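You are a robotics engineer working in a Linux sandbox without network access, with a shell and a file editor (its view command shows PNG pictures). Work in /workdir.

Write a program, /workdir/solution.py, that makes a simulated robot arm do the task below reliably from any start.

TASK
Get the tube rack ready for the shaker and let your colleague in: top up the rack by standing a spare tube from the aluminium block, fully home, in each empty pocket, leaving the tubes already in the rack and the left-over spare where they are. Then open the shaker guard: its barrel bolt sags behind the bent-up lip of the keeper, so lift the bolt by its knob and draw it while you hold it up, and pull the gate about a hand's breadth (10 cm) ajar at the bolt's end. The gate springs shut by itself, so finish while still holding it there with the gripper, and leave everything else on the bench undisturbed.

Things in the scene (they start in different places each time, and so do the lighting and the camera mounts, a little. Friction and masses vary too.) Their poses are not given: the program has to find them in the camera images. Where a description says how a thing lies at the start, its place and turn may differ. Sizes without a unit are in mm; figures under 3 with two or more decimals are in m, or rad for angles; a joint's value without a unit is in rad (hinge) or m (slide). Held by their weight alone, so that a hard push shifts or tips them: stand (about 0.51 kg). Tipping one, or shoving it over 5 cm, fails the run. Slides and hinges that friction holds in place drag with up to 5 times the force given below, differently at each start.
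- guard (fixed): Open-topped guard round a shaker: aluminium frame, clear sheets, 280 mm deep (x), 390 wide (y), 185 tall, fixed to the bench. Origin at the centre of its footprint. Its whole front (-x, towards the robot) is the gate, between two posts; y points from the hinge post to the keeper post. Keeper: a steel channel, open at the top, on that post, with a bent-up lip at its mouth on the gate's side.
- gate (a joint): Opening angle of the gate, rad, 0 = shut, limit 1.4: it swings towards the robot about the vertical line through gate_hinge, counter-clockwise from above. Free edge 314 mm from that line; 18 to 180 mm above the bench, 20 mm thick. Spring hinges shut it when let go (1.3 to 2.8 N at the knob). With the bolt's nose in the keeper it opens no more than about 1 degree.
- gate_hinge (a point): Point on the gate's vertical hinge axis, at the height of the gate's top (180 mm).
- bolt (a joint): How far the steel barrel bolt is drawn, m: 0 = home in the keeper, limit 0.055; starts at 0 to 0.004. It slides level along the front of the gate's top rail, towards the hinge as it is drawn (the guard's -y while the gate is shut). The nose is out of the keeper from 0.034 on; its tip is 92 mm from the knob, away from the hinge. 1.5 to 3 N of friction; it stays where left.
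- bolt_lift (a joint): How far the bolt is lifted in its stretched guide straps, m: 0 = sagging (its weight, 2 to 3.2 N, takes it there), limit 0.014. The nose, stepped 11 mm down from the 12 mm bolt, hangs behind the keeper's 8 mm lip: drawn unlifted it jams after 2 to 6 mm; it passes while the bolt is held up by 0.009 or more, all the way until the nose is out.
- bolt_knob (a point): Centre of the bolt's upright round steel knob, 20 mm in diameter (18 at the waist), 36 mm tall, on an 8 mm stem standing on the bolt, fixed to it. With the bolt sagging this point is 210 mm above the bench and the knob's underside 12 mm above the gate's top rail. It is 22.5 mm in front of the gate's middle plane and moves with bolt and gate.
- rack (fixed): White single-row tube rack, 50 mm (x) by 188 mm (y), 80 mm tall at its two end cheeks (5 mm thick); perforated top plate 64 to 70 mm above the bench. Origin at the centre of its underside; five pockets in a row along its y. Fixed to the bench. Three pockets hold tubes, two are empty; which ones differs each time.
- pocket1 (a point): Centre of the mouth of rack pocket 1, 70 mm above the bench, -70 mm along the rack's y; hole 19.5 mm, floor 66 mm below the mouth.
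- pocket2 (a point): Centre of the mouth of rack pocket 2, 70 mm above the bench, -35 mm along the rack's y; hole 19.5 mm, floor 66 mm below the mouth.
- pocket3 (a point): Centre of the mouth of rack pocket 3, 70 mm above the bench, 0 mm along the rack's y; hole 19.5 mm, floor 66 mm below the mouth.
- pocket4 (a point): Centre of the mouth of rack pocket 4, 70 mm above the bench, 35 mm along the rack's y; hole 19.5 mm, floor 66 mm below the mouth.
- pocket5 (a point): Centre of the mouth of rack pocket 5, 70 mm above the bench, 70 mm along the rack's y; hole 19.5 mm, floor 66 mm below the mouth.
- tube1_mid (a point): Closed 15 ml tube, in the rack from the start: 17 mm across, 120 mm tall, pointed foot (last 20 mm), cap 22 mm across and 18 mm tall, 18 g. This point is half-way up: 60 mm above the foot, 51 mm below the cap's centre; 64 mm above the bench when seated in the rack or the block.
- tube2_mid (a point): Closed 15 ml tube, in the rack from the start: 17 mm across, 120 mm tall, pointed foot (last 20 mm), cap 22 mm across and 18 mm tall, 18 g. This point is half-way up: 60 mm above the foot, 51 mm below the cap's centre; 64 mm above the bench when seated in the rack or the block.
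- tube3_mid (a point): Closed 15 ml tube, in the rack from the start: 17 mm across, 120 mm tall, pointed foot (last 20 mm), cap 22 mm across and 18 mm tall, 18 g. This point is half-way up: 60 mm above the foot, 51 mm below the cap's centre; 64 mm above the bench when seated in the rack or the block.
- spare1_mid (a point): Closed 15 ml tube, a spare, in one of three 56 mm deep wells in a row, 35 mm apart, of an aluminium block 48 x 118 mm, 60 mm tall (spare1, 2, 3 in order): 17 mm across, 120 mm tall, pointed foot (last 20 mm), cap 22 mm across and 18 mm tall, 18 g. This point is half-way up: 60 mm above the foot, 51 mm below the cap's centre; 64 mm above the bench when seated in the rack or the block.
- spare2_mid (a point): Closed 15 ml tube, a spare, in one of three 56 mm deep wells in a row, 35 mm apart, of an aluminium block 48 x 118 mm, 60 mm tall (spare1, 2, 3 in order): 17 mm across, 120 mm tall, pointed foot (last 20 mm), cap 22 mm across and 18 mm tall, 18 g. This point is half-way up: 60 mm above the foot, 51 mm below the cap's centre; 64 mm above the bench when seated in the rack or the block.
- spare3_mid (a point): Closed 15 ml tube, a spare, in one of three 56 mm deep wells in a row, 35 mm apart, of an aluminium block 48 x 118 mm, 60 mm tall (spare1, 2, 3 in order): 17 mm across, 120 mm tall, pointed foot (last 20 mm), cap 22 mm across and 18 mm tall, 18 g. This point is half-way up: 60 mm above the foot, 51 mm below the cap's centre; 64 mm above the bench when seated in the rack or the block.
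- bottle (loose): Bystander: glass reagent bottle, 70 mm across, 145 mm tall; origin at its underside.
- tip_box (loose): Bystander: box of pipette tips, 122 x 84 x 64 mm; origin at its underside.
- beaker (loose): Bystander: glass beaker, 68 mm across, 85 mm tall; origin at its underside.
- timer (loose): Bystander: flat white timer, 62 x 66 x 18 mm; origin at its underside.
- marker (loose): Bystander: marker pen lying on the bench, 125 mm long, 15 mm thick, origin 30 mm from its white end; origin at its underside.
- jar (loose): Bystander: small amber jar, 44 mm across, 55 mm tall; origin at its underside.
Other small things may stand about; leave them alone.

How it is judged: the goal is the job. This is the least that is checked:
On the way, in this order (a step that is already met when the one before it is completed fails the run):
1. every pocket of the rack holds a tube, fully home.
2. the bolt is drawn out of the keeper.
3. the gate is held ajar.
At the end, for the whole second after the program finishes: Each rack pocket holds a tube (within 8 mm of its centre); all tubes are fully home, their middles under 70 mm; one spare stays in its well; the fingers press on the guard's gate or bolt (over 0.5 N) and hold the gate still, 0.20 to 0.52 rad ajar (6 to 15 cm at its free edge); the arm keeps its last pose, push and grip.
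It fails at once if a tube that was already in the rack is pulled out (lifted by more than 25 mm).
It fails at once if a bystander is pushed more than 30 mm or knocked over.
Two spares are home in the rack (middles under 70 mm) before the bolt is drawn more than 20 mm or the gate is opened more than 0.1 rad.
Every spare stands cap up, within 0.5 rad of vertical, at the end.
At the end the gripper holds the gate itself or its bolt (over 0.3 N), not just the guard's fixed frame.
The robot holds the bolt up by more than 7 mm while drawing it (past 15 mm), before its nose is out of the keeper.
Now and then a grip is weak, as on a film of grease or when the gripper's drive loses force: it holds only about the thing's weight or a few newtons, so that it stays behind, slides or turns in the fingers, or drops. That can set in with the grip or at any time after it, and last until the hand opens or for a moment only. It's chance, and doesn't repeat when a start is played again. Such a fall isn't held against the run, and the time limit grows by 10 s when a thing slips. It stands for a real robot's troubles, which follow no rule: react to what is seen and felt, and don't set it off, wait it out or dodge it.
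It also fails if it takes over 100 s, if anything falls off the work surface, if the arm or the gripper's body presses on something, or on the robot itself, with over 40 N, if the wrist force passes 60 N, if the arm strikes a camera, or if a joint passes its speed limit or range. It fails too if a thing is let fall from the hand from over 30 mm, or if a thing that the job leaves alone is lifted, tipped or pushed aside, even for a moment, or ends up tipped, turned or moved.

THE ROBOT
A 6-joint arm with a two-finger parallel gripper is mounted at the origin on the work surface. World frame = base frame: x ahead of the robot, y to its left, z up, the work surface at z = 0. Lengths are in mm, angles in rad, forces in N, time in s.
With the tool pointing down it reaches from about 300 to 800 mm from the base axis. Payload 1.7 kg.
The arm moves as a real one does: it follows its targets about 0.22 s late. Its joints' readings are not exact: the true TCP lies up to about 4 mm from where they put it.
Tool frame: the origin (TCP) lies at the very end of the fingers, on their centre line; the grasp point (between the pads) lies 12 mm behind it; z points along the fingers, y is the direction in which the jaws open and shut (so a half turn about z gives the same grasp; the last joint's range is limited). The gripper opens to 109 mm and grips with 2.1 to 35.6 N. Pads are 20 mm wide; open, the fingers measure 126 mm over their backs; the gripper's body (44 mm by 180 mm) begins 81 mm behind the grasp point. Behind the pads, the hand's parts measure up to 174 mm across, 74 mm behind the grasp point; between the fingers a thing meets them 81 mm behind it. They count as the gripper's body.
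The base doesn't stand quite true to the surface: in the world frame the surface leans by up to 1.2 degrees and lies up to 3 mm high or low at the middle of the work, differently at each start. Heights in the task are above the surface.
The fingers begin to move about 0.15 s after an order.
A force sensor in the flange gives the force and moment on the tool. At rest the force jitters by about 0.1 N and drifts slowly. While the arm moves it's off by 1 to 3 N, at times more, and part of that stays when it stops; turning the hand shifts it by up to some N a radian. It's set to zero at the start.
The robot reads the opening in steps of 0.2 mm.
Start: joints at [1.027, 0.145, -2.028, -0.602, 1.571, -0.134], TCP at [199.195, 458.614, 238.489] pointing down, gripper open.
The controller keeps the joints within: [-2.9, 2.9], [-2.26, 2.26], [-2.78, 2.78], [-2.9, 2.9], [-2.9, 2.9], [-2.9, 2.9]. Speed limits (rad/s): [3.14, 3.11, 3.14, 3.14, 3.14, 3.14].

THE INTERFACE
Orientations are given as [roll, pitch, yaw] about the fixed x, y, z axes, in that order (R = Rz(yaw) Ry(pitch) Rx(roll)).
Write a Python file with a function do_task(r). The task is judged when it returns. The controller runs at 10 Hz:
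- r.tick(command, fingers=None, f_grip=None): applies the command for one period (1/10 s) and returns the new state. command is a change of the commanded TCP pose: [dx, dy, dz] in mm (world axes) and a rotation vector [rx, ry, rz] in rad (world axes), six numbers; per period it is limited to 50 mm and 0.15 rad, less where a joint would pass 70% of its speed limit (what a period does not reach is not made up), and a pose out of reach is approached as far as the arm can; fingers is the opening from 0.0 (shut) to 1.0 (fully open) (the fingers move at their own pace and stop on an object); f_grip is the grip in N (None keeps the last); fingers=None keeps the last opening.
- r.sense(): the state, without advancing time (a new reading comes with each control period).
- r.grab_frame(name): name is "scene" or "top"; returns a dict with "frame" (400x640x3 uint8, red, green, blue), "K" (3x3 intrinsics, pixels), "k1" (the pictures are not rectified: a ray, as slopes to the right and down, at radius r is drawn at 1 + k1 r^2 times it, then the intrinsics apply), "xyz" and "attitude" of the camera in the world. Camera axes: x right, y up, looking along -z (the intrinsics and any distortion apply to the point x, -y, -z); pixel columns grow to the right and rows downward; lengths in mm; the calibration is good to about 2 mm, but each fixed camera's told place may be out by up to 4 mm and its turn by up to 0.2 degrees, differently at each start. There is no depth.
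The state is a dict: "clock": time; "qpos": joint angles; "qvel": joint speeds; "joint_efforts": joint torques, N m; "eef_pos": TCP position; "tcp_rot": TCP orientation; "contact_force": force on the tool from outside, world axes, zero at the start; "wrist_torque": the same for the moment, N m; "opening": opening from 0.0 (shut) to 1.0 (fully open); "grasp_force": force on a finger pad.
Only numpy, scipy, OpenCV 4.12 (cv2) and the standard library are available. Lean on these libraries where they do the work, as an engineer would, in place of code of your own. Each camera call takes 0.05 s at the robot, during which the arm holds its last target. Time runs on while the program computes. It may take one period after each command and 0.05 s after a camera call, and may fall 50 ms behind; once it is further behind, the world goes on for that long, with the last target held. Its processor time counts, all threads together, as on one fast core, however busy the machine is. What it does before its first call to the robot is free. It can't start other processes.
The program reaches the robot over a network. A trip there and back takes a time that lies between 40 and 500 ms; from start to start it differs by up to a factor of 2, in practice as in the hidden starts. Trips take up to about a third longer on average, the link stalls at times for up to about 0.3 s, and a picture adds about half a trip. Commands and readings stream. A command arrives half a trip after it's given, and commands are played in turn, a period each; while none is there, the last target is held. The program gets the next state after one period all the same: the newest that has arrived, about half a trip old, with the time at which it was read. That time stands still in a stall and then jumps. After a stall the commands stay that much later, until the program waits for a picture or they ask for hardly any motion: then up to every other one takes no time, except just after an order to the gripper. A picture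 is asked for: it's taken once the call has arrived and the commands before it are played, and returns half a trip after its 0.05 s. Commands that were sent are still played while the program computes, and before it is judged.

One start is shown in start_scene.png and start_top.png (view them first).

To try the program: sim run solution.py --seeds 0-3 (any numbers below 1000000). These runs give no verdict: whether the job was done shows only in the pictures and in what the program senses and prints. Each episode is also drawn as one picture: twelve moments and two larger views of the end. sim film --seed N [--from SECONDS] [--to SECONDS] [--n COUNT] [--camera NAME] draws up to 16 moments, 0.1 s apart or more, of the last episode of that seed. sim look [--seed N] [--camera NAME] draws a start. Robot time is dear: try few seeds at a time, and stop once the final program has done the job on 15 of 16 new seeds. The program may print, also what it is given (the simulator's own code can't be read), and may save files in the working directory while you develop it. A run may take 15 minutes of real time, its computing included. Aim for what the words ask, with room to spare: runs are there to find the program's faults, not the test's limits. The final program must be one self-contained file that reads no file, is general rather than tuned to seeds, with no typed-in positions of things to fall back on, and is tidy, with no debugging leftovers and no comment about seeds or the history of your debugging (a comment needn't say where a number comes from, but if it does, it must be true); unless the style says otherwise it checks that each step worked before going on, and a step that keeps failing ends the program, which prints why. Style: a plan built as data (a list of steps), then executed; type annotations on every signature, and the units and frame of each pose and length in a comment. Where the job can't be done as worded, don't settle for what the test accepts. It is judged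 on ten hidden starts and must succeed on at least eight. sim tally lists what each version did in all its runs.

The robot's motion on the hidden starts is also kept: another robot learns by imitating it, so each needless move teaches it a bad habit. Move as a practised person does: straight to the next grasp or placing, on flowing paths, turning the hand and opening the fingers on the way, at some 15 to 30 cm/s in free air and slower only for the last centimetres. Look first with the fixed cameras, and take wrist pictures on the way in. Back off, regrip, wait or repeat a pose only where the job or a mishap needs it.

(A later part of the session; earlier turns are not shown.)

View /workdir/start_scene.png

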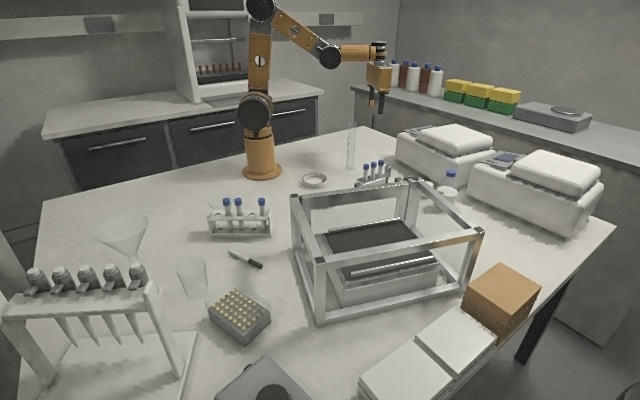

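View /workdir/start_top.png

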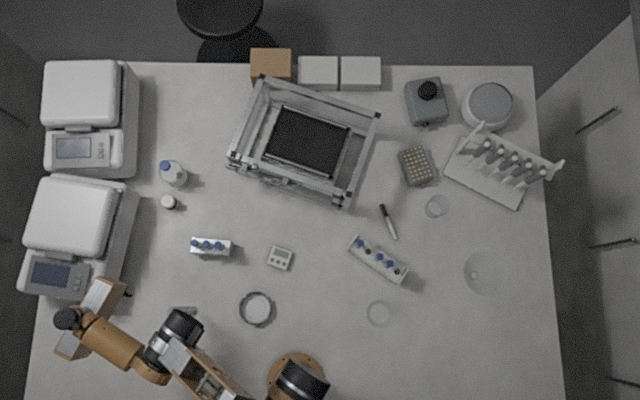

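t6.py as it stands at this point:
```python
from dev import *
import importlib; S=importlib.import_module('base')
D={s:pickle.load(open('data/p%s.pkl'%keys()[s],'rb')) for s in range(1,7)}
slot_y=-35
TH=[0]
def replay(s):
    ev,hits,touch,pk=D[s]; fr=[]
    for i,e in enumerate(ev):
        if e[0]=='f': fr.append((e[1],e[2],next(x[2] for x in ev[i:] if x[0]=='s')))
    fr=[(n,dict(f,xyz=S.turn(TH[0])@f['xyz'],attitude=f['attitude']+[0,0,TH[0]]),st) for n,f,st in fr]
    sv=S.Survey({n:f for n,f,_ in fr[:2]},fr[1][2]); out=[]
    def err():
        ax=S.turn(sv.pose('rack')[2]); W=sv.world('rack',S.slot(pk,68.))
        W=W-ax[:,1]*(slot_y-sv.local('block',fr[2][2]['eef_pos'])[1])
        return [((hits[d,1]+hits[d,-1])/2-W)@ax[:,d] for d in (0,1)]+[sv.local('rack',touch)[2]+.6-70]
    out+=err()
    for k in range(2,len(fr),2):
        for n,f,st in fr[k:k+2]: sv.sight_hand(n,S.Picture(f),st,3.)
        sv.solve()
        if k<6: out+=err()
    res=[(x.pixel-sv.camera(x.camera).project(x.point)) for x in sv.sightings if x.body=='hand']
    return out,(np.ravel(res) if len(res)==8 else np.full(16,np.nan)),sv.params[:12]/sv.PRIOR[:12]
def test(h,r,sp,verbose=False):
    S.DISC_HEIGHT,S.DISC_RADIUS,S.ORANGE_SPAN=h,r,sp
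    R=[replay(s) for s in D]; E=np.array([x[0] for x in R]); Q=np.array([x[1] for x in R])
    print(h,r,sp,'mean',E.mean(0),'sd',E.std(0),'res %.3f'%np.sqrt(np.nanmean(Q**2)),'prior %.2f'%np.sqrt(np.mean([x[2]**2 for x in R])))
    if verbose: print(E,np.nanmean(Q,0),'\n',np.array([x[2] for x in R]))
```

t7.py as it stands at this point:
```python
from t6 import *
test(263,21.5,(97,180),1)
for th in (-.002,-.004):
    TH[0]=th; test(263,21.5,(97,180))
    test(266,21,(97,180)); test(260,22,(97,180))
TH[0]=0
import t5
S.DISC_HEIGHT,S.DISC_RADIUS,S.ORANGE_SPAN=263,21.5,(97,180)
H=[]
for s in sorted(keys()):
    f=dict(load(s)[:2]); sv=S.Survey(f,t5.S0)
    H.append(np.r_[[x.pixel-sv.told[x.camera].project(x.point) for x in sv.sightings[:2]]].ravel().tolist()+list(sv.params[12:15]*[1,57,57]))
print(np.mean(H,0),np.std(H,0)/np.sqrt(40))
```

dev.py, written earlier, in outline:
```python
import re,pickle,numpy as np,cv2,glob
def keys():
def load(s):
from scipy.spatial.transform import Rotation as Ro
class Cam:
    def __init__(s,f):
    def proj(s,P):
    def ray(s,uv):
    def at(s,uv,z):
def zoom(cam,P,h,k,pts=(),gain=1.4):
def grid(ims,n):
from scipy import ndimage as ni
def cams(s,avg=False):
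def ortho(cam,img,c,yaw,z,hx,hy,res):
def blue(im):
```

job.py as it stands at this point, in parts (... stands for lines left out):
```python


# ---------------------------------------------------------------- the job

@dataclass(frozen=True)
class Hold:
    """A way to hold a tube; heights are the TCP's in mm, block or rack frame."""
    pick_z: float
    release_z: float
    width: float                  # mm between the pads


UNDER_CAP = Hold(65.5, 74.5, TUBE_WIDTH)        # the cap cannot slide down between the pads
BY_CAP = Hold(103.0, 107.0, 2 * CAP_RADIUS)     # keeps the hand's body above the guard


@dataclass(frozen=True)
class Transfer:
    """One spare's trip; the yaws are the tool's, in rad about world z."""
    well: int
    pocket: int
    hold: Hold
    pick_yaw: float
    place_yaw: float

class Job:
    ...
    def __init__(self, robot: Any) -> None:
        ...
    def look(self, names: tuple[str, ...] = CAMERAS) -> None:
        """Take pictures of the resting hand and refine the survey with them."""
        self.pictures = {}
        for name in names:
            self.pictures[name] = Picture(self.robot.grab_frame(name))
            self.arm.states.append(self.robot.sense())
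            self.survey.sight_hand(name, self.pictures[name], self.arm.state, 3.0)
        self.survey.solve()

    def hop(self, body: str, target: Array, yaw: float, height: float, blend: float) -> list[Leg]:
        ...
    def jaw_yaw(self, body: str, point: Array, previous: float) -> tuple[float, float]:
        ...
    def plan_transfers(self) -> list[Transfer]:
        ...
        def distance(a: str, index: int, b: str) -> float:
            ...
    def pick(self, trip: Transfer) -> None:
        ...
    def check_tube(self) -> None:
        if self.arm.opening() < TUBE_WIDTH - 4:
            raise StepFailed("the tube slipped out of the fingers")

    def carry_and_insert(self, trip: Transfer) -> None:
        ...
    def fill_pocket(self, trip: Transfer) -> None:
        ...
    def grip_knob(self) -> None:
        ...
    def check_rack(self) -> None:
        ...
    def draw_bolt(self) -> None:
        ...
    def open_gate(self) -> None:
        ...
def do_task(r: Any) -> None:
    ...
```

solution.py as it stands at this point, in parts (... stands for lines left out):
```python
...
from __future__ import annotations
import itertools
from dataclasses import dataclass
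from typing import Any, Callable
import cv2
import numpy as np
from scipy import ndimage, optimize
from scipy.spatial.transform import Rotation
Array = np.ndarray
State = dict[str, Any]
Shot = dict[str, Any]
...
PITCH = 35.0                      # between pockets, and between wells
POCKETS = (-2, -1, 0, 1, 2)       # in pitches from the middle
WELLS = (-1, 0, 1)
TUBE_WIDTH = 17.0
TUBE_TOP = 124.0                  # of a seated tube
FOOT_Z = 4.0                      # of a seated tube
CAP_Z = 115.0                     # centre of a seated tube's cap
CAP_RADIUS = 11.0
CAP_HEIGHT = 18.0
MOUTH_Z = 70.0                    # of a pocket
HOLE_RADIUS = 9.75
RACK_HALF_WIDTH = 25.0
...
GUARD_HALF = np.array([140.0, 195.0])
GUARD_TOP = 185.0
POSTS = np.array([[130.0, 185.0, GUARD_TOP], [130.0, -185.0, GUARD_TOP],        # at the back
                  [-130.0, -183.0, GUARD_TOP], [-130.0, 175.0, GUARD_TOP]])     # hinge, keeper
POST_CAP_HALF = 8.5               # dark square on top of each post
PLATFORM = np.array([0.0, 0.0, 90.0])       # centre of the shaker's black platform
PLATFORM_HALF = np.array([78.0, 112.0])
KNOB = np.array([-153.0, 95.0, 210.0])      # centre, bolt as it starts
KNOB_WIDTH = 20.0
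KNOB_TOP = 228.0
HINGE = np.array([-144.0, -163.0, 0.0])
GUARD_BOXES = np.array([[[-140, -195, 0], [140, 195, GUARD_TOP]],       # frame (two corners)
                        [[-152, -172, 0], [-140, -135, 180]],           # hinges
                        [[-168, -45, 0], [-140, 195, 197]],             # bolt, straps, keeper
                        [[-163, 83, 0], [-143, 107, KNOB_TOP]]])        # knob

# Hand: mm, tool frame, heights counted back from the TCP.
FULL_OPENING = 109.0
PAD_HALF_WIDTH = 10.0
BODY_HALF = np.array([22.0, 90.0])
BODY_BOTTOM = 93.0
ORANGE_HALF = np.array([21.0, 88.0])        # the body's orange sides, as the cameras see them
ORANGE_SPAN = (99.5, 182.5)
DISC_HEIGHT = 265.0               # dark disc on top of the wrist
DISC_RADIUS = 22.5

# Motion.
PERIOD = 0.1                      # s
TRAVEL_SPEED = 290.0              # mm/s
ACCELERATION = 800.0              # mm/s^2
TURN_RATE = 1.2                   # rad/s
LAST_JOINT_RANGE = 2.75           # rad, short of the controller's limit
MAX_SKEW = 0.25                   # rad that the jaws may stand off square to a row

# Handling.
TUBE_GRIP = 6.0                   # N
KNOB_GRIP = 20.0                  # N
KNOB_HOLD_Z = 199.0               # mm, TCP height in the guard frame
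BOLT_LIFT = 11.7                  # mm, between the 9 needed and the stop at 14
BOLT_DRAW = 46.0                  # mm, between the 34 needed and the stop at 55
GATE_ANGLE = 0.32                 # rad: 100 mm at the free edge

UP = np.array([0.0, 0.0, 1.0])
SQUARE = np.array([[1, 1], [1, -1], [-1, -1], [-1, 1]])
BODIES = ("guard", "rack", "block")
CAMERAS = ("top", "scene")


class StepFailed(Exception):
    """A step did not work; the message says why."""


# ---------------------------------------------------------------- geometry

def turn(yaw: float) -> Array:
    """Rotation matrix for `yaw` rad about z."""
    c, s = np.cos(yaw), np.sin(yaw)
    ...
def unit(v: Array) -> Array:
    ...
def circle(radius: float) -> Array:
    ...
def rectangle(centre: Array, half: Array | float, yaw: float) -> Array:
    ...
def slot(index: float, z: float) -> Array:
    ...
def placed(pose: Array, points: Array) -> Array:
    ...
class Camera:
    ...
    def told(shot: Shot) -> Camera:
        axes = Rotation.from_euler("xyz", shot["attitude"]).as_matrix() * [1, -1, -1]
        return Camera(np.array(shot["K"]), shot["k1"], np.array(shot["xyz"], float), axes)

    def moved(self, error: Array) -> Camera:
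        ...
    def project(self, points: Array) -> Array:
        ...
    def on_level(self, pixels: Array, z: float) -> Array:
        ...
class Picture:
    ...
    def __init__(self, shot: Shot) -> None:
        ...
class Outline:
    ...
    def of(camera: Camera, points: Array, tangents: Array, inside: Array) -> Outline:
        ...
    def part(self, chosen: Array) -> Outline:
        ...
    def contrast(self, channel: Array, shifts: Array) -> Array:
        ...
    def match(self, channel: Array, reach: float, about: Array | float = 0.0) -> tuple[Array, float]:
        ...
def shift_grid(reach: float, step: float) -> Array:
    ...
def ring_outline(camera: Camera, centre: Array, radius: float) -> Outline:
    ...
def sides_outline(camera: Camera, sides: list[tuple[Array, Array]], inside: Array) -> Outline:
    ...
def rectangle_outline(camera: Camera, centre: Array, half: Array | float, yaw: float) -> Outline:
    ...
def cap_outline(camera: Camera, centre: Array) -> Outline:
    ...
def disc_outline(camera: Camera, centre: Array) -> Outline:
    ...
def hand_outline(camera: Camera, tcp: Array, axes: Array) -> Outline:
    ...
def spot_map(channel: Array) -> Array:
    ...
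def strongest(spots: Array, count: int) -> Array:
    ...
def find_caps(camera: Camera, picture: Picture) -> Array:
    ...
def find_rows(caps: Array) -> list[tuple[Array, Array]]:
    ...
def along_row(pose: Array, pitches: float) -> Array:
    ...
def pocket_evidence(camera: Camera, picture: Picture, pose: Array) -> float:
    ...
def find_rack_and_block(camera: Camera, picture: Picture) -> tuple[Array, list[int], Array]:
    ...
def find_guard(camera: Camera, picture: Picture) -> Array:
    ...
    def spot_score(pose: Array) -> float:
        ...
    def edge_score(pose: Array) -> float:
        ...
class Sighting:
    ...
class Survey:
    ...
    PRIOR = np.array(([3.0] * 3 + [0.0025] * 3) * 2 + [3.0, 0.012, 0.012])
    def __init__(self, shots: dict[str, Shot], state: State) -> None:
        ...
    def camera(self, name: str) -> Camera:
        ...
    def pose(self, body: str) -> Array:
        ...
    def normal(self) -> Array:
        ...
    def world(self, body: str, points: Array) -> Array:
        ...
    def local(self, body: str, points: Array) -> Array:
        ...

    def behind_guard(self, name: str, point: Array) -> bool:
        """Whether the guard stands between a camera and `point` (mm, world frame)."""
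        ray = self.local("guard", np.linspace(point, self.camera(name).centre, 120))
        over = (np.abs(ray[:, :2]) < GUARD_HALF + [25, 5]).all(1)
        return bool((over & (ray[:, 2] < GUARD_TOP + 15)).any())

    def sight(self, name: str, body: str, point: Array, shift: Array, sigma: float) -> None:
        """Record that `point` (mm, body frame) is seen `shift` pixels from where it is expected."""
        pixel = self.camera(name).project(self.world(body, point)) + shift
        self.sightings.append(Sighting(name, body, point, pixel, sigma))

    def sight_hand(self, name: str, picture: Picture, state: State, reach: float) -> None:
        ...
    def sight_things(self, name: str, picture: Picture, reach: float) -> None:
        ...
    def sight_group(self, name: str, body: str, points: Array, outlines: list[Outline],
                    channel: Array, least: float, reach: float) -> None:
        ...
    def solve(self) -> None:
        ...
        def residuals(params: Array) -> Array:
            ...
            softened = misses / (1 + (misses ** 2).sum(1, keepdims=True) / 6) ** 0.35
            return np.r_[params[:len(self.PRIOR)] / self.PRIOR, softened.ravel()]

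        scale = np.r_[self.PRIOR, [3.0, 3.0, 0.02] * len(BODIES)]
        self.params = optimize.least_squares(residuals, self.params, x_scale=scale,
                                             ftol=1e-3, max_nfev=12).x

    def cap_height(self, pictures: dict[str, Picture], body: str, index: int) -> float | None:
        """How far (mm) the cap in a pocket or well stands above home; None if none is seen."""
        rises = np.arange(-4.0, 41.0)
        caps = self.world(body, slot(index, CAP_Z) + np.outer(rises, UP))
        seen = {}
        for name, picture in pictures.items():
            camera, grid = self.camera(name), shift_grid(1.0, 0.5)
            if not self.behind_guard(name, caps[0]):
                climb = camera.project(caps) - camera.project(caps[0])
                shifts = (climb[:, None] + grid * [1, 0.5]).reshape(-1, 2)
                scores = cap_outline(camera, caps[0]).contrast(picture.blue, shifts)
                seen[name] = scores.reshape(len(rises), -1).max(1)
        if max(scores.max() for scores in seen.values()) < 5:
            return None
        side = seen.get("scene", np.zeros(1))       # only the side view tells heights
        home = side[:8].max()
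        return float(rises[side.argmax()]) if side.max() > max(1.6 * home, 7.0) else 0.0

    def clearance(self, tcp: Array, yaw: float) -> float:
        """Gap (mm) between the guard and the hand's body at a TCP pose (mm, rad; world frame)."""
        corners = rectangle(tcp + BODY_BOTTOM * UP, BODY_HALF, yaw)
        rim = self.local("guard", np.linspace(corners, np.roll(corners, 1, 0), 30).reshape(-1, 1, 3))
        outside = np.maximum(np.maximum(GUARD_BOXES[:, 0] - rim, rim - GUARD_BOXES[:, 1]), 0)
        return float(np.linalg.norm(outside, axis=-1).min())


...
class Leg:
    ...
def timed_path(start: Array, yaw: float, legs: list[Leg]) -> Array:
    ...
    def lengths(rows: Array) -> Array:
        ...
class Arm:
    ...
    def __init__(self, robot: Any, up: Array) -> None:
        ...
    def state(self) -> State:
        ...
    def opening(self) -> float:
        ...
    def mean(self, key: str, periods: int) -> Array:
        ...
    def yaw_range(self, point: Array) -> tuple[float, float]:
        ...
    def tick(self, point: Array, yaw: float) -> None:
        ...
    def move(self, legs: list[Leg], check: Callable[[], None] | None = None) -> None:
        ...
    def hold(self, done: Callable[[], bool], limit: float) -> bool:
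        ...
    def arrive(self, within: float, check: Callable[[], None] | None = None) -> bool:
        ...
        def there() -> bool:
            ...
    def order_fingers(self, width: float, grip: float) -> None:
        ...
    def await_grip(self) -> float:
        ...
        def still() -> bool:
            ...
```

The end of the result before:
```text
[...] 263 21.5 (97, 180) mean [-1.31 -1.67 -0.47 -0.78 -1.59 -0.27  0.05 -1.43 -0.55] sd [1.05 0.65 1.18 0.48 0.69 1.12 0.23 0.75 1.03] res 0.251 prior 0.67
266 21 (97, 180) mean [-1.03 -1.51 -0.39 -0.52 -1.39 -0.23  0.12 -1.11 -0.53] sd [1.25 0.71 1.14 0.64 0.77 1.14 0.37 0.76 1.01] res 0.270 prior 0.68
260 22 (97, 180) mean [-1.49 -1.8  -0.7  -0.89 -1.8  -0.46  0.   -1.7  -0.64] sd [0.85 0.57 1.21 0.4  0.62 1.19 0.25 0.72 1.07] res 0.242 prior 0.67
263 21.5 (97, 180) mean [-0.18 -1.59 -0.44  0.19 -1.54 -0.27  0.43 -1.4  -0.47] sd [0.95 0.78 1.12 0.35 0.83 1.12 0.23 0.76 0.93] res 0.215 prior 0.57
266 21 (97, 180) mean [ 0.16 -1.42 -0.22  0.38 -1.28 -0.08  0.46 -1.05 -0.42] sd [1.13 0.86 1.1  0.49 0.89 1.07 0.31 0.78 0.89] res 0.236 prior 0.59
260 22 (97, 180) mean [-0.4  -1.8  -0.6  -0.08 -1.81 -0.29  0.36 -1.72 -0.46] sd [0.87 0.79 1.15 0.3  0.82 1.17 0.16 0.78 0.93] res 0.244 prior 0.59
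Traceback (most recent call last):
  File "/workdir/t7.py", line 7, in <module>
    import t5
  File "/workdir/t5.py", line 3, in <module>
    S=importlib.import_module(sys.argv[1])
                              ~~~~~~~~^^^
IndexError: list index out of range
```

```bash
cd /workdir; cat > t7.py <<'E'
from t6 import *
S0={'eef_pos':np.array([199.0,458.3,237.7]),'tcp_rot':np.array([-3.1414,0.001,1.16101])}
TH[0]=-.004; test(262,21.6,(96.5,179.5),1)
for th in (0,-.004):
  H=[]
  for s in sorted(keys()):
    f={n:dict(f,xyz=S.turn(th)@f['xyz'],attitude=f['attitude']+[0,0,th]) for n,f in load(s)[:2]}; sv=S.Survey(f,S0)
    assert sv.sightings[1].body=='hand'
    H.append(np.r_[[x.pixel-sv.told[x.camera].project(x.point) for x in sv.sightings[:2]]].ravel().tolist()+list(sv.params[12:15]*[1,57,57]))
  print(np.mean(H,0),np.std(H,0)/np.sqrt(40))
E
python3 t7.py
```

```text
262 21.6 (96.5, 179.5) mean [-0.31 -1.65 -0.3   0.03 -1.6   0.01  0.36 -1.48 -0.15] sd [0.89 0.79 1.2  0.33 0.81 1.1  0.23 0.76 0.93] res 0.242 prior 0.57
[[ 0.43 -0.86  1.54  0.04 -0.68  1.69  0.44 -0.4   1.11]
 [-0.98 -2.5   0.19 -0.46 -2.39  0.09  0.03 -2.21  0.5 ]
 [-0.88 -2.28 -2.39  0.01 -2.5  -2.02  0.12 -2.33 -1.01]
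 [ 1.02 -2.13 -0.26  0.51 -1.85  0.18  0.4  -1.65 -0.03]
 [ 0.09 -0.33 -0.98  0.33 -0.35 -0.31  0.68 -0.51 -1.67]
 [-1.56 -1.79  0.12 -0.27 -1.82  0.4   0.51 -1.76  0.19]] [ 0.01  0.15 -0.03  0.11  0.13  0.05  0.23 -0.03 -0.09 -0.03  0.29  0.21  0.03 -0.07 -0.19 -0.32] 
 [[ 0.52 -1.18  0.02 -0.98 -0.64 -0.41  0.56 -0.5   0.46 -0.49  0.16 -0.39]
 [-0.47  0.01 -0.42 -0.32  1.11 -0.32  0.81 -1.01  0.17 -0.67 -0.06 -0.18]
 [ 0.49  0.64 -0.65  0.13  0.37 -0.09  0.8  -0.89  0.02  0.14  0.38 -0.33]
 [ 0.19  0.1   0.57  0.08 -0.74  0.54  0.79 -0.39 -1.55 -0.48 -0.12 -0.72]
 [-0.04  0.04  0.07 -0.46 -0.5   1.15  0.17  0.02 -0.44 -0.66  0.49 -0.86]
 [ 0.43  0.07 -0.23  0.34 -0.11 -1.25  0.21 -0.5  -0.55 -0.8   0.47 -0.65]]
[-1.23  1.57 -0.05 -0.26  0.73  0.01  0.01] [0.22 0.22 0.1  0.12 0.27 0.09 0.09]
[-0.7   0.62  0.09 -0.19  0.56 -0.01  0.03] [0.22 0.22 0.1  0.12 0.27 0.1  0.09]
```

```bash
cd /workdir; python3 - <<'E'
from dev import *
for s in range(4):
    st=pickle.load(open('data/r%s.pkl'%keys()[s],'rb'))[0]
    i=[k for k,x in enumerate(st) if x['grasp_force']>15][0]
    print(s,' '.join('%.0f:%.1f'%(np.linalg.norm((x['eef_pos']-st[i]['eef_pos'])[:2]),(x['eef_pos']-st[i]['eef_pos'])[2]) for x in st[i:]))
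    print('   Fz',' '.join('%.0f'%x['contact_force'][2] for x in st[i-3:]))
E
grep -n "Arm:" -A75 base.py | head -5
```

```text
0 0:0.0 0:0.0 0:0.0 0:0.0 0:-0.0 0:-0.0 1:4.9 1:8.6 1:9.8 0:10.3 0:10.6 0:11.1 0:12.4 2:13.4 7:13.2 13:13.2 17:13.1 22:13.1 27:13.0 31:13.0 37:12.9 40:12.9 43:12.8 44:12.5 44:12.5 44:12.5 55:11.5 57:11.4 57:11.2 64:8.4 68:8.1 74:7.8 80:7.4 84:7.2 87:7.2 89:7.1 89:6.8 90:6.7 90:6.7 90:6.7 90:6.7 90:6.7 90:6.7 90:6.7 90:6.7
   Fz 0 1 0 3 3 3 3 5 5 -3 -3 -3 -3 -3 -4 -4 -2 -3 -3 -3 -2 -3 -2 -2 -3 -3 -4 -3 -3 -2 -2 -2 -2 -3 -2 -3 -2 -3 -3 -2 -3 -2 -2 -2 -2 -2 -1 -2
1 0:0.0 0:-0.0 0:-0.0 0:0.0 0:0.0 2:1.5 1:5.3 1:8.5 1:9.6 1:10.2 0:10.6 0:10.7 0:10.8 2:11.0 6:11.5 12:12.3 16:12.8 22:13.7 27:14.0 30:14.0 36:13.8 40:13.8 42:13.5 44:12.0 46:11.0 49:11.0 54:10.7 59:10.4 63:10.1 69:9.8 75:9.5 80:9.4 85:9.2 87:8.8 88:8.0 89:7.5 89:7.4
   Fz -0 -0 0 7 7 7 7 4 -5 -3 -3 -4 -4 -4 -3 -3 -4 -3 -3 -3 -3 -3 -2 -2 -3 -2 -2 -3 -3 -2 -3 -3 -2 -2 -3 -3 -2 -3 -2 -3
2 0:0.0 0:0.0 0:-0.0 0:-0.0 2:0.7 1:5.4 1:9.1 1:10.2 1:10.6 1:10.8 3:11.2 8:11.6 13:11.9 18:12.2 23:12.0 28:11.7 33:11.4 38:11.2 42:11.0 45:10.2 46:9.8 48:9.7 51:9.4 55:9.0 59:8.7 64:8.4 68:8.0 74:7.5 80:7.0 85:6.6 88:6.3 89:5.7 89:5.3
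   Fz 0 0 0 0 1 1 2 -3 -2 -3 -2 -3 -2 -3 -2 -1 -2 -2 -2 -2 -1 -2 -2 -1 -1 -2 -2 -1 -2 -2 -1 -1 -1 -2 -1 -1
3 0:0.0 0:0.0 0:-0.0 0:-0.0 0:-0.0 2:1.4 1:6.8 1:9.6 1:10.3 1:10.6 1:10.9 1:11.6 5:12.5 10:12.7 16:12.1 21:11.7 26:11.2 30:11.0 35:11.0 40:11.0 44:11.0 46:10.6 47:10.2 50:9.9 53:9.6 57:9.1 62:8.5 67:7.9 72:7.3 78:6.7 84:6.3 87:6.0 88:5.6 89:5.2
   Fz -0 -0 -0 -0 0 1 0 1 -4 -5 -4 -5 -5 -4 -4 -4 -4 -3 -4 -4 -3 -4 -4 -4 -3 -3 -4 -3 -3 -3 -4 -4 -4 -4 -3 -4 -4
577:class Arm:
578-    """Keeps the commanded TCP pose (mm, rad; world frame) and streams moves to the robot."""
579-
580-    def __init__(self, robot: Any, up: Array) -> None:
581-        self.robot = robot
```

```bash
cd /workdir; python3 - <<'E'
s=open('base.py').read()
def rep(a,b):
    global s
    assert s.count(a)==1,(a,s.count(a)); s=s.replace(a,b)
rep("ORANGE_SPAN = (99.5, 182.5)","ORANGE_SPAN = (96.5, 179.5)")
rep("DISC_HEIGHT = 265.0","DISC_HEIGHT = 262.0"); rep("DISC_RADIUS = 22.5","DISC_RADIUS = 21.6")
rep("PAD_HALF_WIDTH = 10.0\n","PAD_HALF_WIDTH = 10.0\nPAD_LEVER = 220.0                 # from the force sensor to the fingertips\n")
a=s.index("# Motion.");b=s.index("UP = np.array")
s=s[:a]+'''# Arm.
PERIOD = 0.1                      # s
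TRAVEL_SPEED = 280.0              # mm/s
ACCELERATION = 800.0              # mm/s^2
TURN_RATE = 1.2                   # rad/s
LAST_JOINT_RANGE = 2.75           # rad, short of the controller's limit
BASE_JOINT_ERROR = 0.004          # rad that the arm stands further round than it reads
ELBOW = np.array([-290.0, 505.0])       # mm outward and up from the TCP at the block or rack
ELBOW_LEAD = 0.0085               # rad that carry the elbow through its friction as a lift starts
LEAD_DECAY = 0.8                  # per period

# Handling.
OPEN_WIDTH = 40.0                 # mm between the pads, to pass over a cap or the knob
MAX_SKEW = 0.25                   # rad that the jaws may stand off square to a row
TUBE_GRIP = 6.0                   # N
KNOB_GRIP = 18.0                  # N
KNOB_HOLD = np.array([KNOB[0] - 1.0, KNOB[1], 200.0])   # TCP, mm, guard frame; the gate yields outward
BOLT_LIFT = 11.7                  # mm, between the 9 needed and the stop at 14
BOLT_DRAW = 47.0                  # mm, between the 34 needed and the stop at 55
GATE_ANGLE = 0.32                 # rad: 100 mm at the free edge
TRIES = 4                         # per step

'''+s[b:]
rep('''    """A step did not work; the message says why."""
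''','''    """A step did not work and may be tried again; the message says why."""


class JobFailed(Exception):
    """The job cannot go on; the message says why."""
''')
rep('''        axes = Rotation.from_euler("xyz", shot["attitude"]).as_matrix() * [1, -1, -1]
        return Camera(np.array(shot["K"]), shot["k1"], np.array(shot["xyz"], float), axes)
''','''        """The camera as calibrated, turned to allow for the base joint's error."""
        axes = Rotation.from_euler("xyz", shot["attitude"]).as_matrix() * [1, -1, -1]
        back = turn(-BASE_JOINT_ERROR)
        return Camera(np.array(shot["K"]), shot["k1"], back @ shot["xyz"], back @ axes)
''')
a=s.index("    def cap_height");b=s.index("    def clearance")
s=s[:a]+'''    def pocket_state(self, pictures: dict[str, Picture], pocket: int, tcp: Array) -> str:
        """"home", "proud", "empty" or "hidden", with the hand at `tcp` (mm, world frame)."""
        rises = np.arange(-3.0, 41.0)
        caps = self.world("rack", slot(pocket, CAP_Z) + np.outer(rises, UP))
        scores, grid = {}, shift_grid(1.0, 0.5) * [1, 0.5]
        for name, picture in pictures.items():
            if not (self.behind_guard(name, caps[0]) or self.behind_arm(name, caps[0], tcp)):
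                pixels = self.camera(name).project(caps)
                shifts = ((pixels - pixels[0])[:, None] + grid).reshape(-1, 2)
                contrast = cap_outline(self.camera(name), caps[0]).contrast(picture.blue, shifts)
                scores[name] = contrast.reshape(len(rises), -1).max(1)
        if not scores:
            return "hidden"
        if np.max(list(scores.values())) < 4:
            return "empty"
        side = scores.get("scene", 0 * rises)       # only the side view tells heights
        return "proud" if side.max() > max(1.4 * side[rises <= 3].max(), 7.0) else "home"

'''+s[b:]
rep("    def sight(self","""    def behind_arm(self, name: str, point: Array, tcp: Array) -> bool:
        \"\"\"Whether the arm, its TCP at `tcp`, may hide `point` from a camera (mm, world frame).\"\"\"
        ray = np.linspace(point, self.camera(name).centre, 120)
        outward = unit(tcp * [1, 1, 0])
        return bool(((np.abs(ray @ np.cross(UP, outward)) < 100) & ((ray - tcp) @ outward < 100)
                     & (ray[:, 2] > tcp[2]) & (ray[:, 2] < tcp[2] + 450)).any())

    def sight(self""")
a=s.index("class Arm:")
s=s[:a]+'''class Arm:
    """Keeps the commanded TCP pose (mm, rad; world frame) and streams moves to the robot."""

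    def __init__(self, robot: Any, up: Array) -> None:
        self.robot = robot
        self.states: list[State] = [robot.sense()]
        self.point = np.array(self.state["eef_pos"])
        self.yaw = float(self.state["tcp_rot"][2])
        self.sent = self.point, Rotation.from_euler("xyz", self.state["tcp_rot"])
        self.up = up                  # the tool points against this direction
        self.lean = np.zeros(3)       # rad, rotation vector from world z towards `up`
        self.lead = 0.0               # rad of extra elbow turn, fading
        self.width = FULL_OPENING     # ordered opening, mm
        self.grip = TUBE_GRIP         # ordered grip, N
        self.joint_offset = self.state["qpos"][5] + self.yaw - np.arctan2(*self.point[1::-1])

    @property
    def state(self) -> State:
        return self.states[-1]

    @property
    def tcp(self) -> Array:
        """Measured TCP position, mm, world frame."""
        return self.state["eef_pos"]

    @property
    def gap(self) -> float:
        """Measured gap between the pads, mm."""
        return self.state["opening"] * FULL_OPENING

    def load(self, periods: int = 1) -> Array:
        """Force at the fingertips (N, world axes) over the last periods, with the sensor's offset.

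        Its level part comes from the moment, which is far less noisy.
        """
        force, moment = (np.mean([state[key] for state in self.states[-periods:]], axis=0)
                         for key in ("contact_force", "wrist_torque"))
        return np.cross(UP, moment) * 1000 / PAD_LEVER + force * UP

    def yaw_range(self, point: Array) -> tuple[float, float]:
        """The yaws (rad) that the last joint allows with the TCP at `point` (mm, world frame)."""
        middle = self.joint_offset + np.arctan2(point[1], point[0])
        return middle - LAST_JOINT_RANGE, middle + LAST_JOINT_RANGE

    def tick(self, point: Array, yaw: float) -> None:
        """Command a TCP pose (mm, rad; world frame) for one period."""
        self.lean += 0.25 * (np.cross(UP, self.up) - self.lean)
        outward = unit(point * [1, 1, 0])
        lead = self.lead * np.cross(outward, UP)
        position = point - np.cross(lead, ELBOW[0] * outward + ELBOW[1] * UP)
        attitude = Rotation.from_rotvec(self.lean + lead) * Rotation.from_euler("xyz", [np.pi, 0, yaw])
        command = np.r_[position - self.sent[0], (attitude * self.sent[1].inv()).as_rotvec()]
        self.states.append(self.robot.tick(command, self.width / FULL_OPENING, self.grip))
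        self.point, self.yaw, self.sent = np.array(point), yaw, (position, attitude)
        self.lead *= LEAD_DECAY

    def move(self, legs: list[Leg], check: Callable[[], None] = lambda: None) -> None:
        """Run along the legs; `check` is called each period and may raise to stop the move."""
        for pose in timed_path(self.point, self.yaw, legs):
            self.tick(pose[:3], pose[3])
            check()

    def hold(self, done: Callable[[], bool], limit: float,
             check: Callable[[], None] = lambda: None) -> bool:
        """Keep the pose until `done`, for at most `limit` s."""
        for _ in range(round(limit / PERIOD)):
            if done():
                return True
            self.tick(self.point, self.yaw)
            check()
        return done()

    def arrive(self, within: float, check: Callable[[], None] = lambda: None) -> None:
        """Let the lagging arm come within so many mm of its target."""
        if not self.hold(lambda: np.linalg.norm(self.tcp - self.point) < within, 2.0, check):
            raise StepFailed("the arm is held off its target")

    def order_fingers(self, width: float, grip: float) -> None:
        """Start the fingers towards `width` (mm), gripping with `grip` (N)."""
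        self.width, self.grip = width, grip
        self.tick(self.point, self.yaw)

    def await_grip(self) -> bool:
        """Let the closing fingers come to rest; True if they press as hard as ordered."""
        return self.hold(lambda: self.state["grasp_force"] > 0.7 * self.grip, 1.0)

    def let_go(self) -> None:
        self.order_fingers(OPEN_WIDTH, self.grip)
        self.hold(lambda: self.gap > 0.7 * OPEN_WIDTH, 1.5)
'''
open('base.py','w').write(s)
E
cat > job.py <<'E'


# ---------------------------------------------------------------- the job

@dataclass(frozen=True)
class Hold:
    """A way to hold a tube; heights are the TCP's in mm, block or rack frame."""
    pick_z: float
    release_z: float
    width: float                  # mm between the pads


UNDER_CAP = Hold(66.5, 74.5, TUBE_WIDTH)        # the cap is wider than the gap below it
BY_CAP = Hold(103.0, 106.0, 2 * CAP_RADIUS)     # keeps the hand's body above the guard


@dataclass(frozen=True)
class Transfer:
    """One spare's trip; the yaws are the tool's, in rad about world z."""
    well: int
    pocket: int
    hold: Hold
    pick_yaw: float
    place_yaw: float


class Job:
    """The actions of the job.

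    An action that finds it has not worked gets the hand clear and raises StepFailed;
    called again, it first takes up whatever it has lost hold of.
    """

    def __init__(self, robot: Any, survey: Survey) -> None:
        self.robot = robot
        self.survey = survey
        self.arm = Arm(robot, survey.normal())
        self.pictures: dict[str, Picture] = {}
        self.holding: str | None = None     # "tube" or "knob"
        self.tube_offset = 0.0        # mm from the pads' middle to the held tube, along tool x
        self.drawn = 0.0              # mm that the bolt is thought to be drawn from its start

    def look(self, names: tuple[str, ...] = CAMERAS) -> None:
        """Take pictures of the resting hand and refine the survey with them."""
        self.pictures = {}
        for name in names:
            self.pictures[name] = Picture(self.robot.grab_frame(name))
            self.arm.states.append(self.robot.sense())
            self.survey.sight_hand(name, self.pictures[name], self.arm.state, 3.0)
        self.survey.solve()

    def legs_over(self, body: str, target: Array, yaw: float, height: float, blend: float) -> list[Leg]:
        """Legs that rise to `height` and cross to above `target` (mm, body frame; yaw in rad).

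        The corner that follows them is rounded by `blend` mm. There are none if the hand
        is over the target already.
        """
        here = self.survey.local(body, self.arm.point)
        if np.linalg.norm((here - target)[:2]) < 6:
            return []
        above = self.survey.world(body, np.r_[target[:2], max(height, here[2])])
        legs = [Leg(above, TRAVEL_SPEED, blend, yaw)]
        if height > here[2] + 1:
            self.arm.lead = ELBOW_LEAD
            rise = height - here[2]
            legs.insert(0, Leg(self.arm.point + rise * self.arm.up, TRAVEL_SPEED, 0.42 * rise))
        return legs

    def let_go(self) -> None:
        self.arm.let_go()
        self.holding = None

    # Tubes

    def jaw_yaw(self, body: str, point: Array, previous: float) -> tuple[float, float]:
        """Tool yaw (rad) with the jaws across the row at `point` (mm, body frame).

        It is skewed a little if the last joint's range or the guard calls for it.
        Also gives the hand's clearance from the guard there, mm.
        """
        tcp = self.survey.world(body, point)
        low, high = self.arm.yaw_range(tcp)
        options = []
        for half_turns, skew in itertools.product((-1, 0), np.linspace(-MAX_SKEW, MAX_SKEW, 7)):
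            yaw = self.survey.pose(body)[2] + np.pi / 2 + half_turns * np.pi + skew
            if low < yaw < high:
                gap = self.survey.clearance(tcp, yaw)
                cost = 4 * abs(skew) + abs(yaw - previous) + 0.2 * max(15 - gap, 0)
                options.append((cost, yaw, gap))
        return min(options)[1:]

    def choose_transfers(self) -> list[Transfer]:
        """Pair the two spares nearest to the rack with its empty pockets, far pocket first."""
        def distance(body: str, index: int, other: str) -> float:
            there = self.survey.world(body, slot(index, 0.0))
            return np.linalg.norm(there[:2] - self.survey.pose(other)[:2])

        wells = sorted(WELLS, key=lambda k: distance("block", k, "rack"))
        pockets = sorted(set(POCKETS) - set(self.survey.filled),
                         key=lambda k: -distance("rack", k, "block"))
        transfers, yaw = [], self.arm.yaw
        for well, pocket in zip(wells, pockets):
            for hold in (UNDER_CAP, BY_CAP):
                pick_yaw, pick_gap = self.jaw_yaw("block", slot(well, hold.pick_z), yaw)
                place_yaw, place_gap = self.jaw_yaw("rack", slot(pocket, hold.release_z), pick_yaw)
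                if min(pick_gap, place_gap) > 7:
                    break
            transfers.append(Transfer(well, pocket, hold, pick_yaw, place_yaw))
            yaw = place_yaw
        return transfers

    def grip_spare(self, trip: Transfer) -> None:
        arm, survey = self.arm, self.survey
        target = slot(trip.well, trip.hold.pick_z)
        if np.linalg.norm(survey.local("block", arm.point) - target) < 6:
            target[2] -= 2.5      # a failed grip may have caught the cap's rim
        arm.width = OPEN_WIDTH
        legs = self.legs_over("block", target, trip.pick_yaw, TUBE_TOP + 60, 50.0)
        if legs or survey.local("block", arm.point)[2] > target[2] + 12:
            legs.append(Leg(survey.world("block", target + 12 * UP), 170.0))
        arm.move(legs + [Leg(survey.world("block", target), 70.0)])
        arm.arrive(4.0)
        arm.order_fingers(0.0, TUBE_GRIP)
        self.look()
        if not arm.await_grip() or abs(arm.gap - trip.hold.width) > 1.5:
            reason = f"the fingers closed to {arm.gap:.1f} mm with {arm.state['grasp_force']:.1f} N"
            self.let_go()
            raise StepFailed(reason)
        self.holding = "tube"
        self.tube_offset = (survey.world("block", target) - arm.tcp) @ turn(arm.yaw)[:, 0]

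    def lower_into_pocket(self, trip: Transfer) -> None:
        """Carry the held tube over and feed it in, yielding sideways to the pocket's wall."""
        arm, survey, hold = self.arm, self.survey, trip.hold
        hang = hold.pick_z - FOOT_Z       # mm from the TCP down to the tube's foot
        tcp_offset = -self.tube_offset * turn(trip.place_yaw - survey.pose("rack")[2])[:, 0]
        target = slot(trip.pocket, hold.release_z) + tcp_offset
        mouth = survey.world("rack", slot(trip.pocket, MOUTH_Z + hang) + tcp_offset)
        legs = self.legs_over("rack", target, trip.place_yaw, TUBE_TOP + 28 + hang, 55.0)
        legs += [Leg(mouth + 12 * arm.up, 150.0), Leg(mouth - 16 * arm.up, 50.0),
                 Leg(survey.world("rack", target), 75.0)]
        aside, free = np.zeros(3), arm.load(3)

        def feel() -> None:
            nonlocal aside, free
            offset = arm.tcp - mouth
            entering = np.linalg.norm(offset[:2]) < 10 and offset[2] < 8
            if arm.gap < TUBE_WIDTH - 4 and not (entering and offset[2] < -30):
                self.let_go()
                raise StepFailed("the tube slipped out of the fingers")
            if not entering:
                free = arm.load(3)
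                return
            load = arm.load() - free
            if load[2] > 6:
                self.back_off(trip, mouth)
                raise StepFailed("the tube's foot met the rack")
            push = np.linalg.norm(load[:2])
            if push > 0.5:
                aside = aside + unit(load * [1, 1, 0]) * min(0.2 * push, 0.5)

        for pose in timed_path(arm.point, arm.yaw, legs):
            arm.tick(pose[:3] + aside, pose[3])
            feel()
        arm.arrive(6.0, feel)

    def back_off(self, trip: Transfer, mouth: Array) -> None:
        """Lift a baulked tube clear of `mouth` (TCP, mm, world frame), let it hang plumb, and look."""
        arm = self.arm
        arm.move([Leg(mouth + 18 * arm.up, 120.0)])
        arm.arrive(3.0)
        if trip.hold is UNDER_CAP:
            arm.order_fingers(TUBE_WIDTH + 0.8, TUBE_GRIP)
        self.look()
        arm.order_fingers(0.0, TUBE_GRIP)
        arm.await_grip()

    def stand_in_pocket(self, trip: Transfer) -> None:
        if self.holding != "tube":
            self.grip_spare(trip)
        self.lower_into_pocket(trip)
        self.arm.order_fingers(OPEN_WIDTH, TUBE_GRIP)
        self.holding = None
        self.look(("top",))
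        if not self.arm.hold(lambda: self.arm.gap > 0.7 * OPEN_WIDTH, 1.5):
            raise JobFailed("the fingers did not open")

    def press_home(self, trip: Transfer) -> None:
        """Push a tube that stands proud down with the closed fingertips."""
        arm, target = self.arm, slot(trip.pocket, TUBE_TOP + 1)
        if self.holding:
            self.let_go()
        arm.move(self.legs_over("rack", target, trip.place_yaw, KNOB_TOP + 40, 50.0)
                 + [Leg(self.survey.world("rack", target + 70 * UP), 150.0)])
        arm.order_fingers(0.0, TUBE_GRIP)
        arm.arrive(5.0)
        free = arm.load(2)

        def feel() -> None:
            if (arm.load() - free)[2] > 8:
                arm.move([Leg(arm.point + 30 * arm.up, 100.0)])
                raise JobFailed("a tube will not go home")

        arm.move([Leg(self.survey.world("rack", target), 15.0)], feel)
        arm.arrive(2.0, feel)

    def check_rack(self, trips: list[Transfer]) -> None:
        """Confirm the new tubes in the latest pictures; one hidden from view was felt to go in."""
        seen = [self.survey.pocket_state(self.pictures, trip.pocket, self.arm.tcp) for trip in trips]
        for trip, state in zip(trips, seen):
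            if state == "empty":
                raise JobFailed(f"pocket {POCKETS.index(trip.pocket) + 1} is still empty")
            if state == "proud":
                self.press_home(trip)

    # Bolt and gate

    def grip_knob(self) -> None:
        arm, survey = self.arm, self.survey
        target = KNOB_HOLD - [0.0, self.drawn, 0.0]
        here = survey.local("guard", arm.point)
        in_front = abs(here[0] - target[0]) < 4 and abs(here[1] - target[1]) < 60 and here[2] < KNOB_TOP
        arm.width = OPEN_WIDTH
        legs = [] if in_front else self.legs_over(
            "guard", target, survey.pose("guard")[2] + np.pi / 2, KNOB_TOP + 34, 28.0)
        arm.move(legs + [Leg(survey.world("guard", target), 100.0)])
        arm.arrive(3.0)
        arm.order_fingers(0.0, KNOB_GRIP)
        self.look()
        if not arm.await_grip() or not -1.5 < arm.gap - KNOB_WIDTH < 6:
            reason = f"the fingers closed to {arm.gap:.1f} mm with {arm.state['grasp_force']:.1f} N"
            if arm.gap < KNOB_WIDTH - 1.5:      # a knob that was lost lags behind the hand
                self.drawn = max(self.drawn - PAD_HALF_WIDTH - 2, 0.0)
            self.let_go()
            raise StepFailed(reason)
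        self.holding = "knob"

    def draw_bolt(self) -> None:
        arm, survey = self.arm, self.survey
        if self.holding != "knob":
            self.grip_knob()
        sagging, free = survey.local("guard", arm.tcp)[2], arm.load(2)
        lifted = survey.local("guard", arm.point) + BOLT_LIFT * UP
        along = turn(survey.pose("guard")[2])[:, 1]

        def feel() -> None:
            lost, jammed = arm.gap < KNOB_WIDTH - 2.5, (arm.load() - free) @ along > 20
            if lost or jammed:
                travel = KNOB[1] - survey.local("guard", arm.tcp)[1]
                self.drawn = max(travel - (1.7 * PAD_HALF_WIDTH if lost else 3.0), 0.0)
                self.let_go()
                raise StepFailed("the knob slipped out of the fingers" if lost else "the bolt jammed")

        arm.move([Leg(survey.world("guard", lifted), 50.0)], feel)
        if not arm.hold(lambda: survey.local("guard", arm.tcp)[2] - sagging > 8.5, 1.5, feel):
            self.let_go()
            raise StepFailed("the bolt did not lift")
        drawn = np.array([KNOB_HOLD[0], KNOB[1] - BOLT_DRAW, lifted[2]])
        arm.move([Leg(survey.world("guard", drawn), 45.0)], feel)
        arm.arrive(10.0, feel)
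        self.drawn = BOLT_DRAW

    def swing(self, shut: Array, start: float, end: float) -> list[Leg]:
        """Legs round the hinge between two gate angles (rad), from the TCP's place with the gate
        shut (mm, guard frame). A lifted bolt is let half-way down as the gate opens."""
        sink = 0.5 * (shut[2] - KNOB_HOLD[2]) / GATE_ANGLE
        square = self.survey.pose("guard")[2] + np.pi / 2
        return [Leg(self.survey.world("guard", HINGE + turn(a) @ (shut - HINGE) - sink * a * UP),
                    70.0, 0.0, square + a) for a in np.linspace(start, end, 17)[1:]]

    def hold_gate_ajar(self) -> None:
        arm, survey = self.arm, self.survey
        if self.drawn < BOLT_DRAW:
            self.draw_bolt()
        elif self.holding != "knob":
            self.grip_knob()
        shut, square = survey.local("guard", arm.point), survey.pose("guard")[2] + np.pi / 2

        def feel() -> None:
            if arm.gap < KNOB_WIDTH - 2.5:
                self.let_go()
                arm.move([Leg(arm.point + (KNOB_TOP + 34 - shut[2]) * arm.up, 150.0)])
                self.drawn -= PAD_HALF_WIDTH / 2
                raise StepFailed("the knob slipped out of the fingers")
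            if arm.gap > KNOB_WIDTH + 8:
                if arm.state["grasp_force"] > 0.7 * KNOB_GRIP:      # the nose is still in the keeper
                    self.drawn -= PAD_HALF_WIDTH
                arm.move(self.swing(shut, arm.yaw - square, 0.0))
                arm.arrive(6.0)
                self.let_go()
                raise StepFailed("the gate did not follow the hand")

        arm.move(self.swing(shut, 0.0, GATE_ANGLE), feel)
        arm.arrive(2.5, feel)
        arm.hold(lambda: np.abs(arm.state["qvel"]).max() < 0.004, 1.0, feel)


# ---------------------------------------------------------------- the plan

@dataclass(frozen=True)
class Step:
    name: str
    action: Callable[..., Any]
    arguments: tuple[Any, ...] = ()


def survey_bench(robot: Any) -> Survey:
    return Survey({name: robot.grab_frame(name) for name in CAMERAS}, robot.sense())


def make_plan(job: Job) -> list[Step]:
    trips = job.choose_transfers()
    plan = []
    for trip in trips:
        plan += [Step("grip a spare", job.grip_spare, (trip,)),
                 Step("stand the spare in its pocket", job.stand_in_pocket, (trip,))]
    return plan + [Step("grip the bolt's knob", job.grip_knob),
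                   Step("check the rack", job.check_rack, (trips,)),
                   Step("lift and draw the bolt", job.draw_bolt),
                   Step("pull the gate ajar and hold it", job.hold_gate_ajar)]


def execute(step: Step) -> Any:
    """Run a step, again if it fails, up to TRIES times."""
    for _ in range(TRIES):
        try:
            return step.action(*step.arguments)
        except StepFailed as failure:
            print(f"{step.name}: {failure}")
    raise JobFailed(f"could not {step.name} in {TRIES} tries")


def do_task(r: Any) -> None:
    try:
        job = Job(r, execute(Step("survey the bench", survey_bench, (r,))))
        for step in make_plan(job):
            execute(step)
    except JobFailed as failure:
        print(f"Stopped: {failure}.")
    else:
        print("The rack is full and the gate is held ajar.")
E
cat > devrun.py <<'E'

_do=do_task
_ps=Survey.pocket_state
def _ps2(self,*a):
    x=_ps(self,*a); print('pocket',a[1],x); return x
Survey.pocket_state=_ps2
def do_task(r):
    import pickle
    r=Rec(r)
    try: _do(r)
    finally:
        k=int(next(e[2] for e in r.ev if e[0]=='f')['xyz'][0]*1000); print('key',k)
        r.grab_frame('top'); r.grab_frame('scene')
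        pickle.dump(r.ev,open('data/e%d.pkl'%k,'wb'))
E
cat > mk.sh <<'E'
cat base.py job.py > solution.py; cat solution.py rec.py devrun.py > try.py
E
cat > summ.py <<'E'
from dev import *
import sys
def runs(fn): return [(int(m[1]),m[2]) for m in re.finditer(r'seed (\d+): .*?key (\d+)',open(fn).read(),re.S)]
def show(ev,a,b):
    for e in ev:
        s=e[2]
        if e[0]!='f' and a<=s['clock']<b:
            R=Ro.from_euler('z',s['tcp_rot'][2]-np.pi/2).as_matrix()
            print('%.1f'%s['clock'],s['eef_pos'].round(1),'F',(s['contact_force']@R).round(1),(s['wrist_torque']@R*1000).round(),'%.1f %.1f'%(s['opening']*109,s['grasp_force']))
if __name__=='__main__':
  for seed,k in runs(sys.argv[1]):
    ev=pickle.load(open('data/e%s.pkl'%k,'rb'))
    if len(sys.argv)>2:
        if seed==int(sys.argv[2]): show(ev,float(sys.argv[3]),float(sys.argv[4]))
        continue
    T=[e for e in ev if e[0]=='t']; o=''; seg=[]
    for e in T+[('t',(0,1,0),None)]:
        if e[1][1]==0: seg.append(e[2])
        elif seg:
            g=np.array([[x['opening']*109,x['grasp_force']] for x in seg])[2:]; t=np.array([x['wrist_torque'][:2] for x in seg])/.22
            g=g[np.argmax(g[:,0]<25):]
            o+=' | t%.0f gap %.1f-%.1f f %.1f-%.1f lat %.1f'%(seg[0]['clock'],g[:,0].min(),g[:,0].max(),g[:,1].min(),g[:,1].max(),np.linalg.norm(t-t[0],axis=1).max()); seg=[]
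    print(seed,o)
E
sh mk.sh; sim run try.py --seeds 2,23,34,11 > r1.log; grep -v drawn r1.log; python3 summ.py r1.log
```

```text
seed 2: ran (27.1 s, 0.15 s of it while the program computed)
  peaks (forces smoothed over 0.04 s; joint_speed as a share of its limit): {'wrist_N': 5.18, 'joint_speed': 0.36}
  printed:
    pocket -1 home
    pocket 1 home
    The rack is full and the gate is held ajar.
    key 219009
seed 23: ran (26.1 s, 0.14 s of it while the program computed)
  peaks (forces smoothed over 0.04 s; joint_speed as a share of its limit): {'wrist_N': 5.33, 'joint_speed': 0.37}
  printed:
    pocket -1 home
    pocket 2 home
    The rack is full and the gate is held ajar.
    key 226039
seed 34: ran (26.01 s, 0.13 s of it while the program computed)
  peaks (forces smoothed over 0.04 s; joint_speed as a share of its limit): {'wrist_N': 4.64, 'joint_speed': 0.31}
  printed:
    pocket -2 home
    pocket 0 home
    The rack is full and the gate is held ajar.
    key 233070
seed 11: ran (31.86 s, 0.14 s of it while the program computed)
  peaks (forces smoothed over 0.04 s; joint_speed as a share of its limit): {'wrist_N': 7.94, 'joint_speed': 0.39}
  printed:
    grip a spare: the fingers closed to 17.0 mm with 0.4 N
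    pocket 0 home
    pocket 2 home
    The rack is full and the gate is held ajar.
    key 209957
4 run
2  | t3 gap 16.8-16.8 f 6.0-6.0 lat 0.3 | t13 gap 16.8-16.8 f 6.0-6.0 lat 0.3 | t21 gap 19.8-19.8 f 18.0-18.1 lat 4.2
23  | t3 gap 21.8-21.8 f 6.0-6.0 lat 0.4 | t12 gap 16.8-16.8 f 6.0-6.0 lat 1.2 | t20 gap 19.8-19.8 f 18.0-18.1 lat 4.2
34  | t3 gap 21.8-21.8 f 6.0-6.0 lat 0.3 | t12 gap 16.8-16.8 f 6.0-6.0 lat 0.2 | t20 gap 19.8-19.8 f 18.0-18.1 lat 3.8
11  | t3 gap 17.0-17.0 f 0.4-0.4 lat 0.1 | t6 gap 16.8-16.8 f 6.0-6.0 lat 2.4 | t16 gap 16.8-16.8 f 6.0-6.0 lat 1.7 | t25 gap 19.8-19.8 f 18.0-18.1 lat 6.5
```

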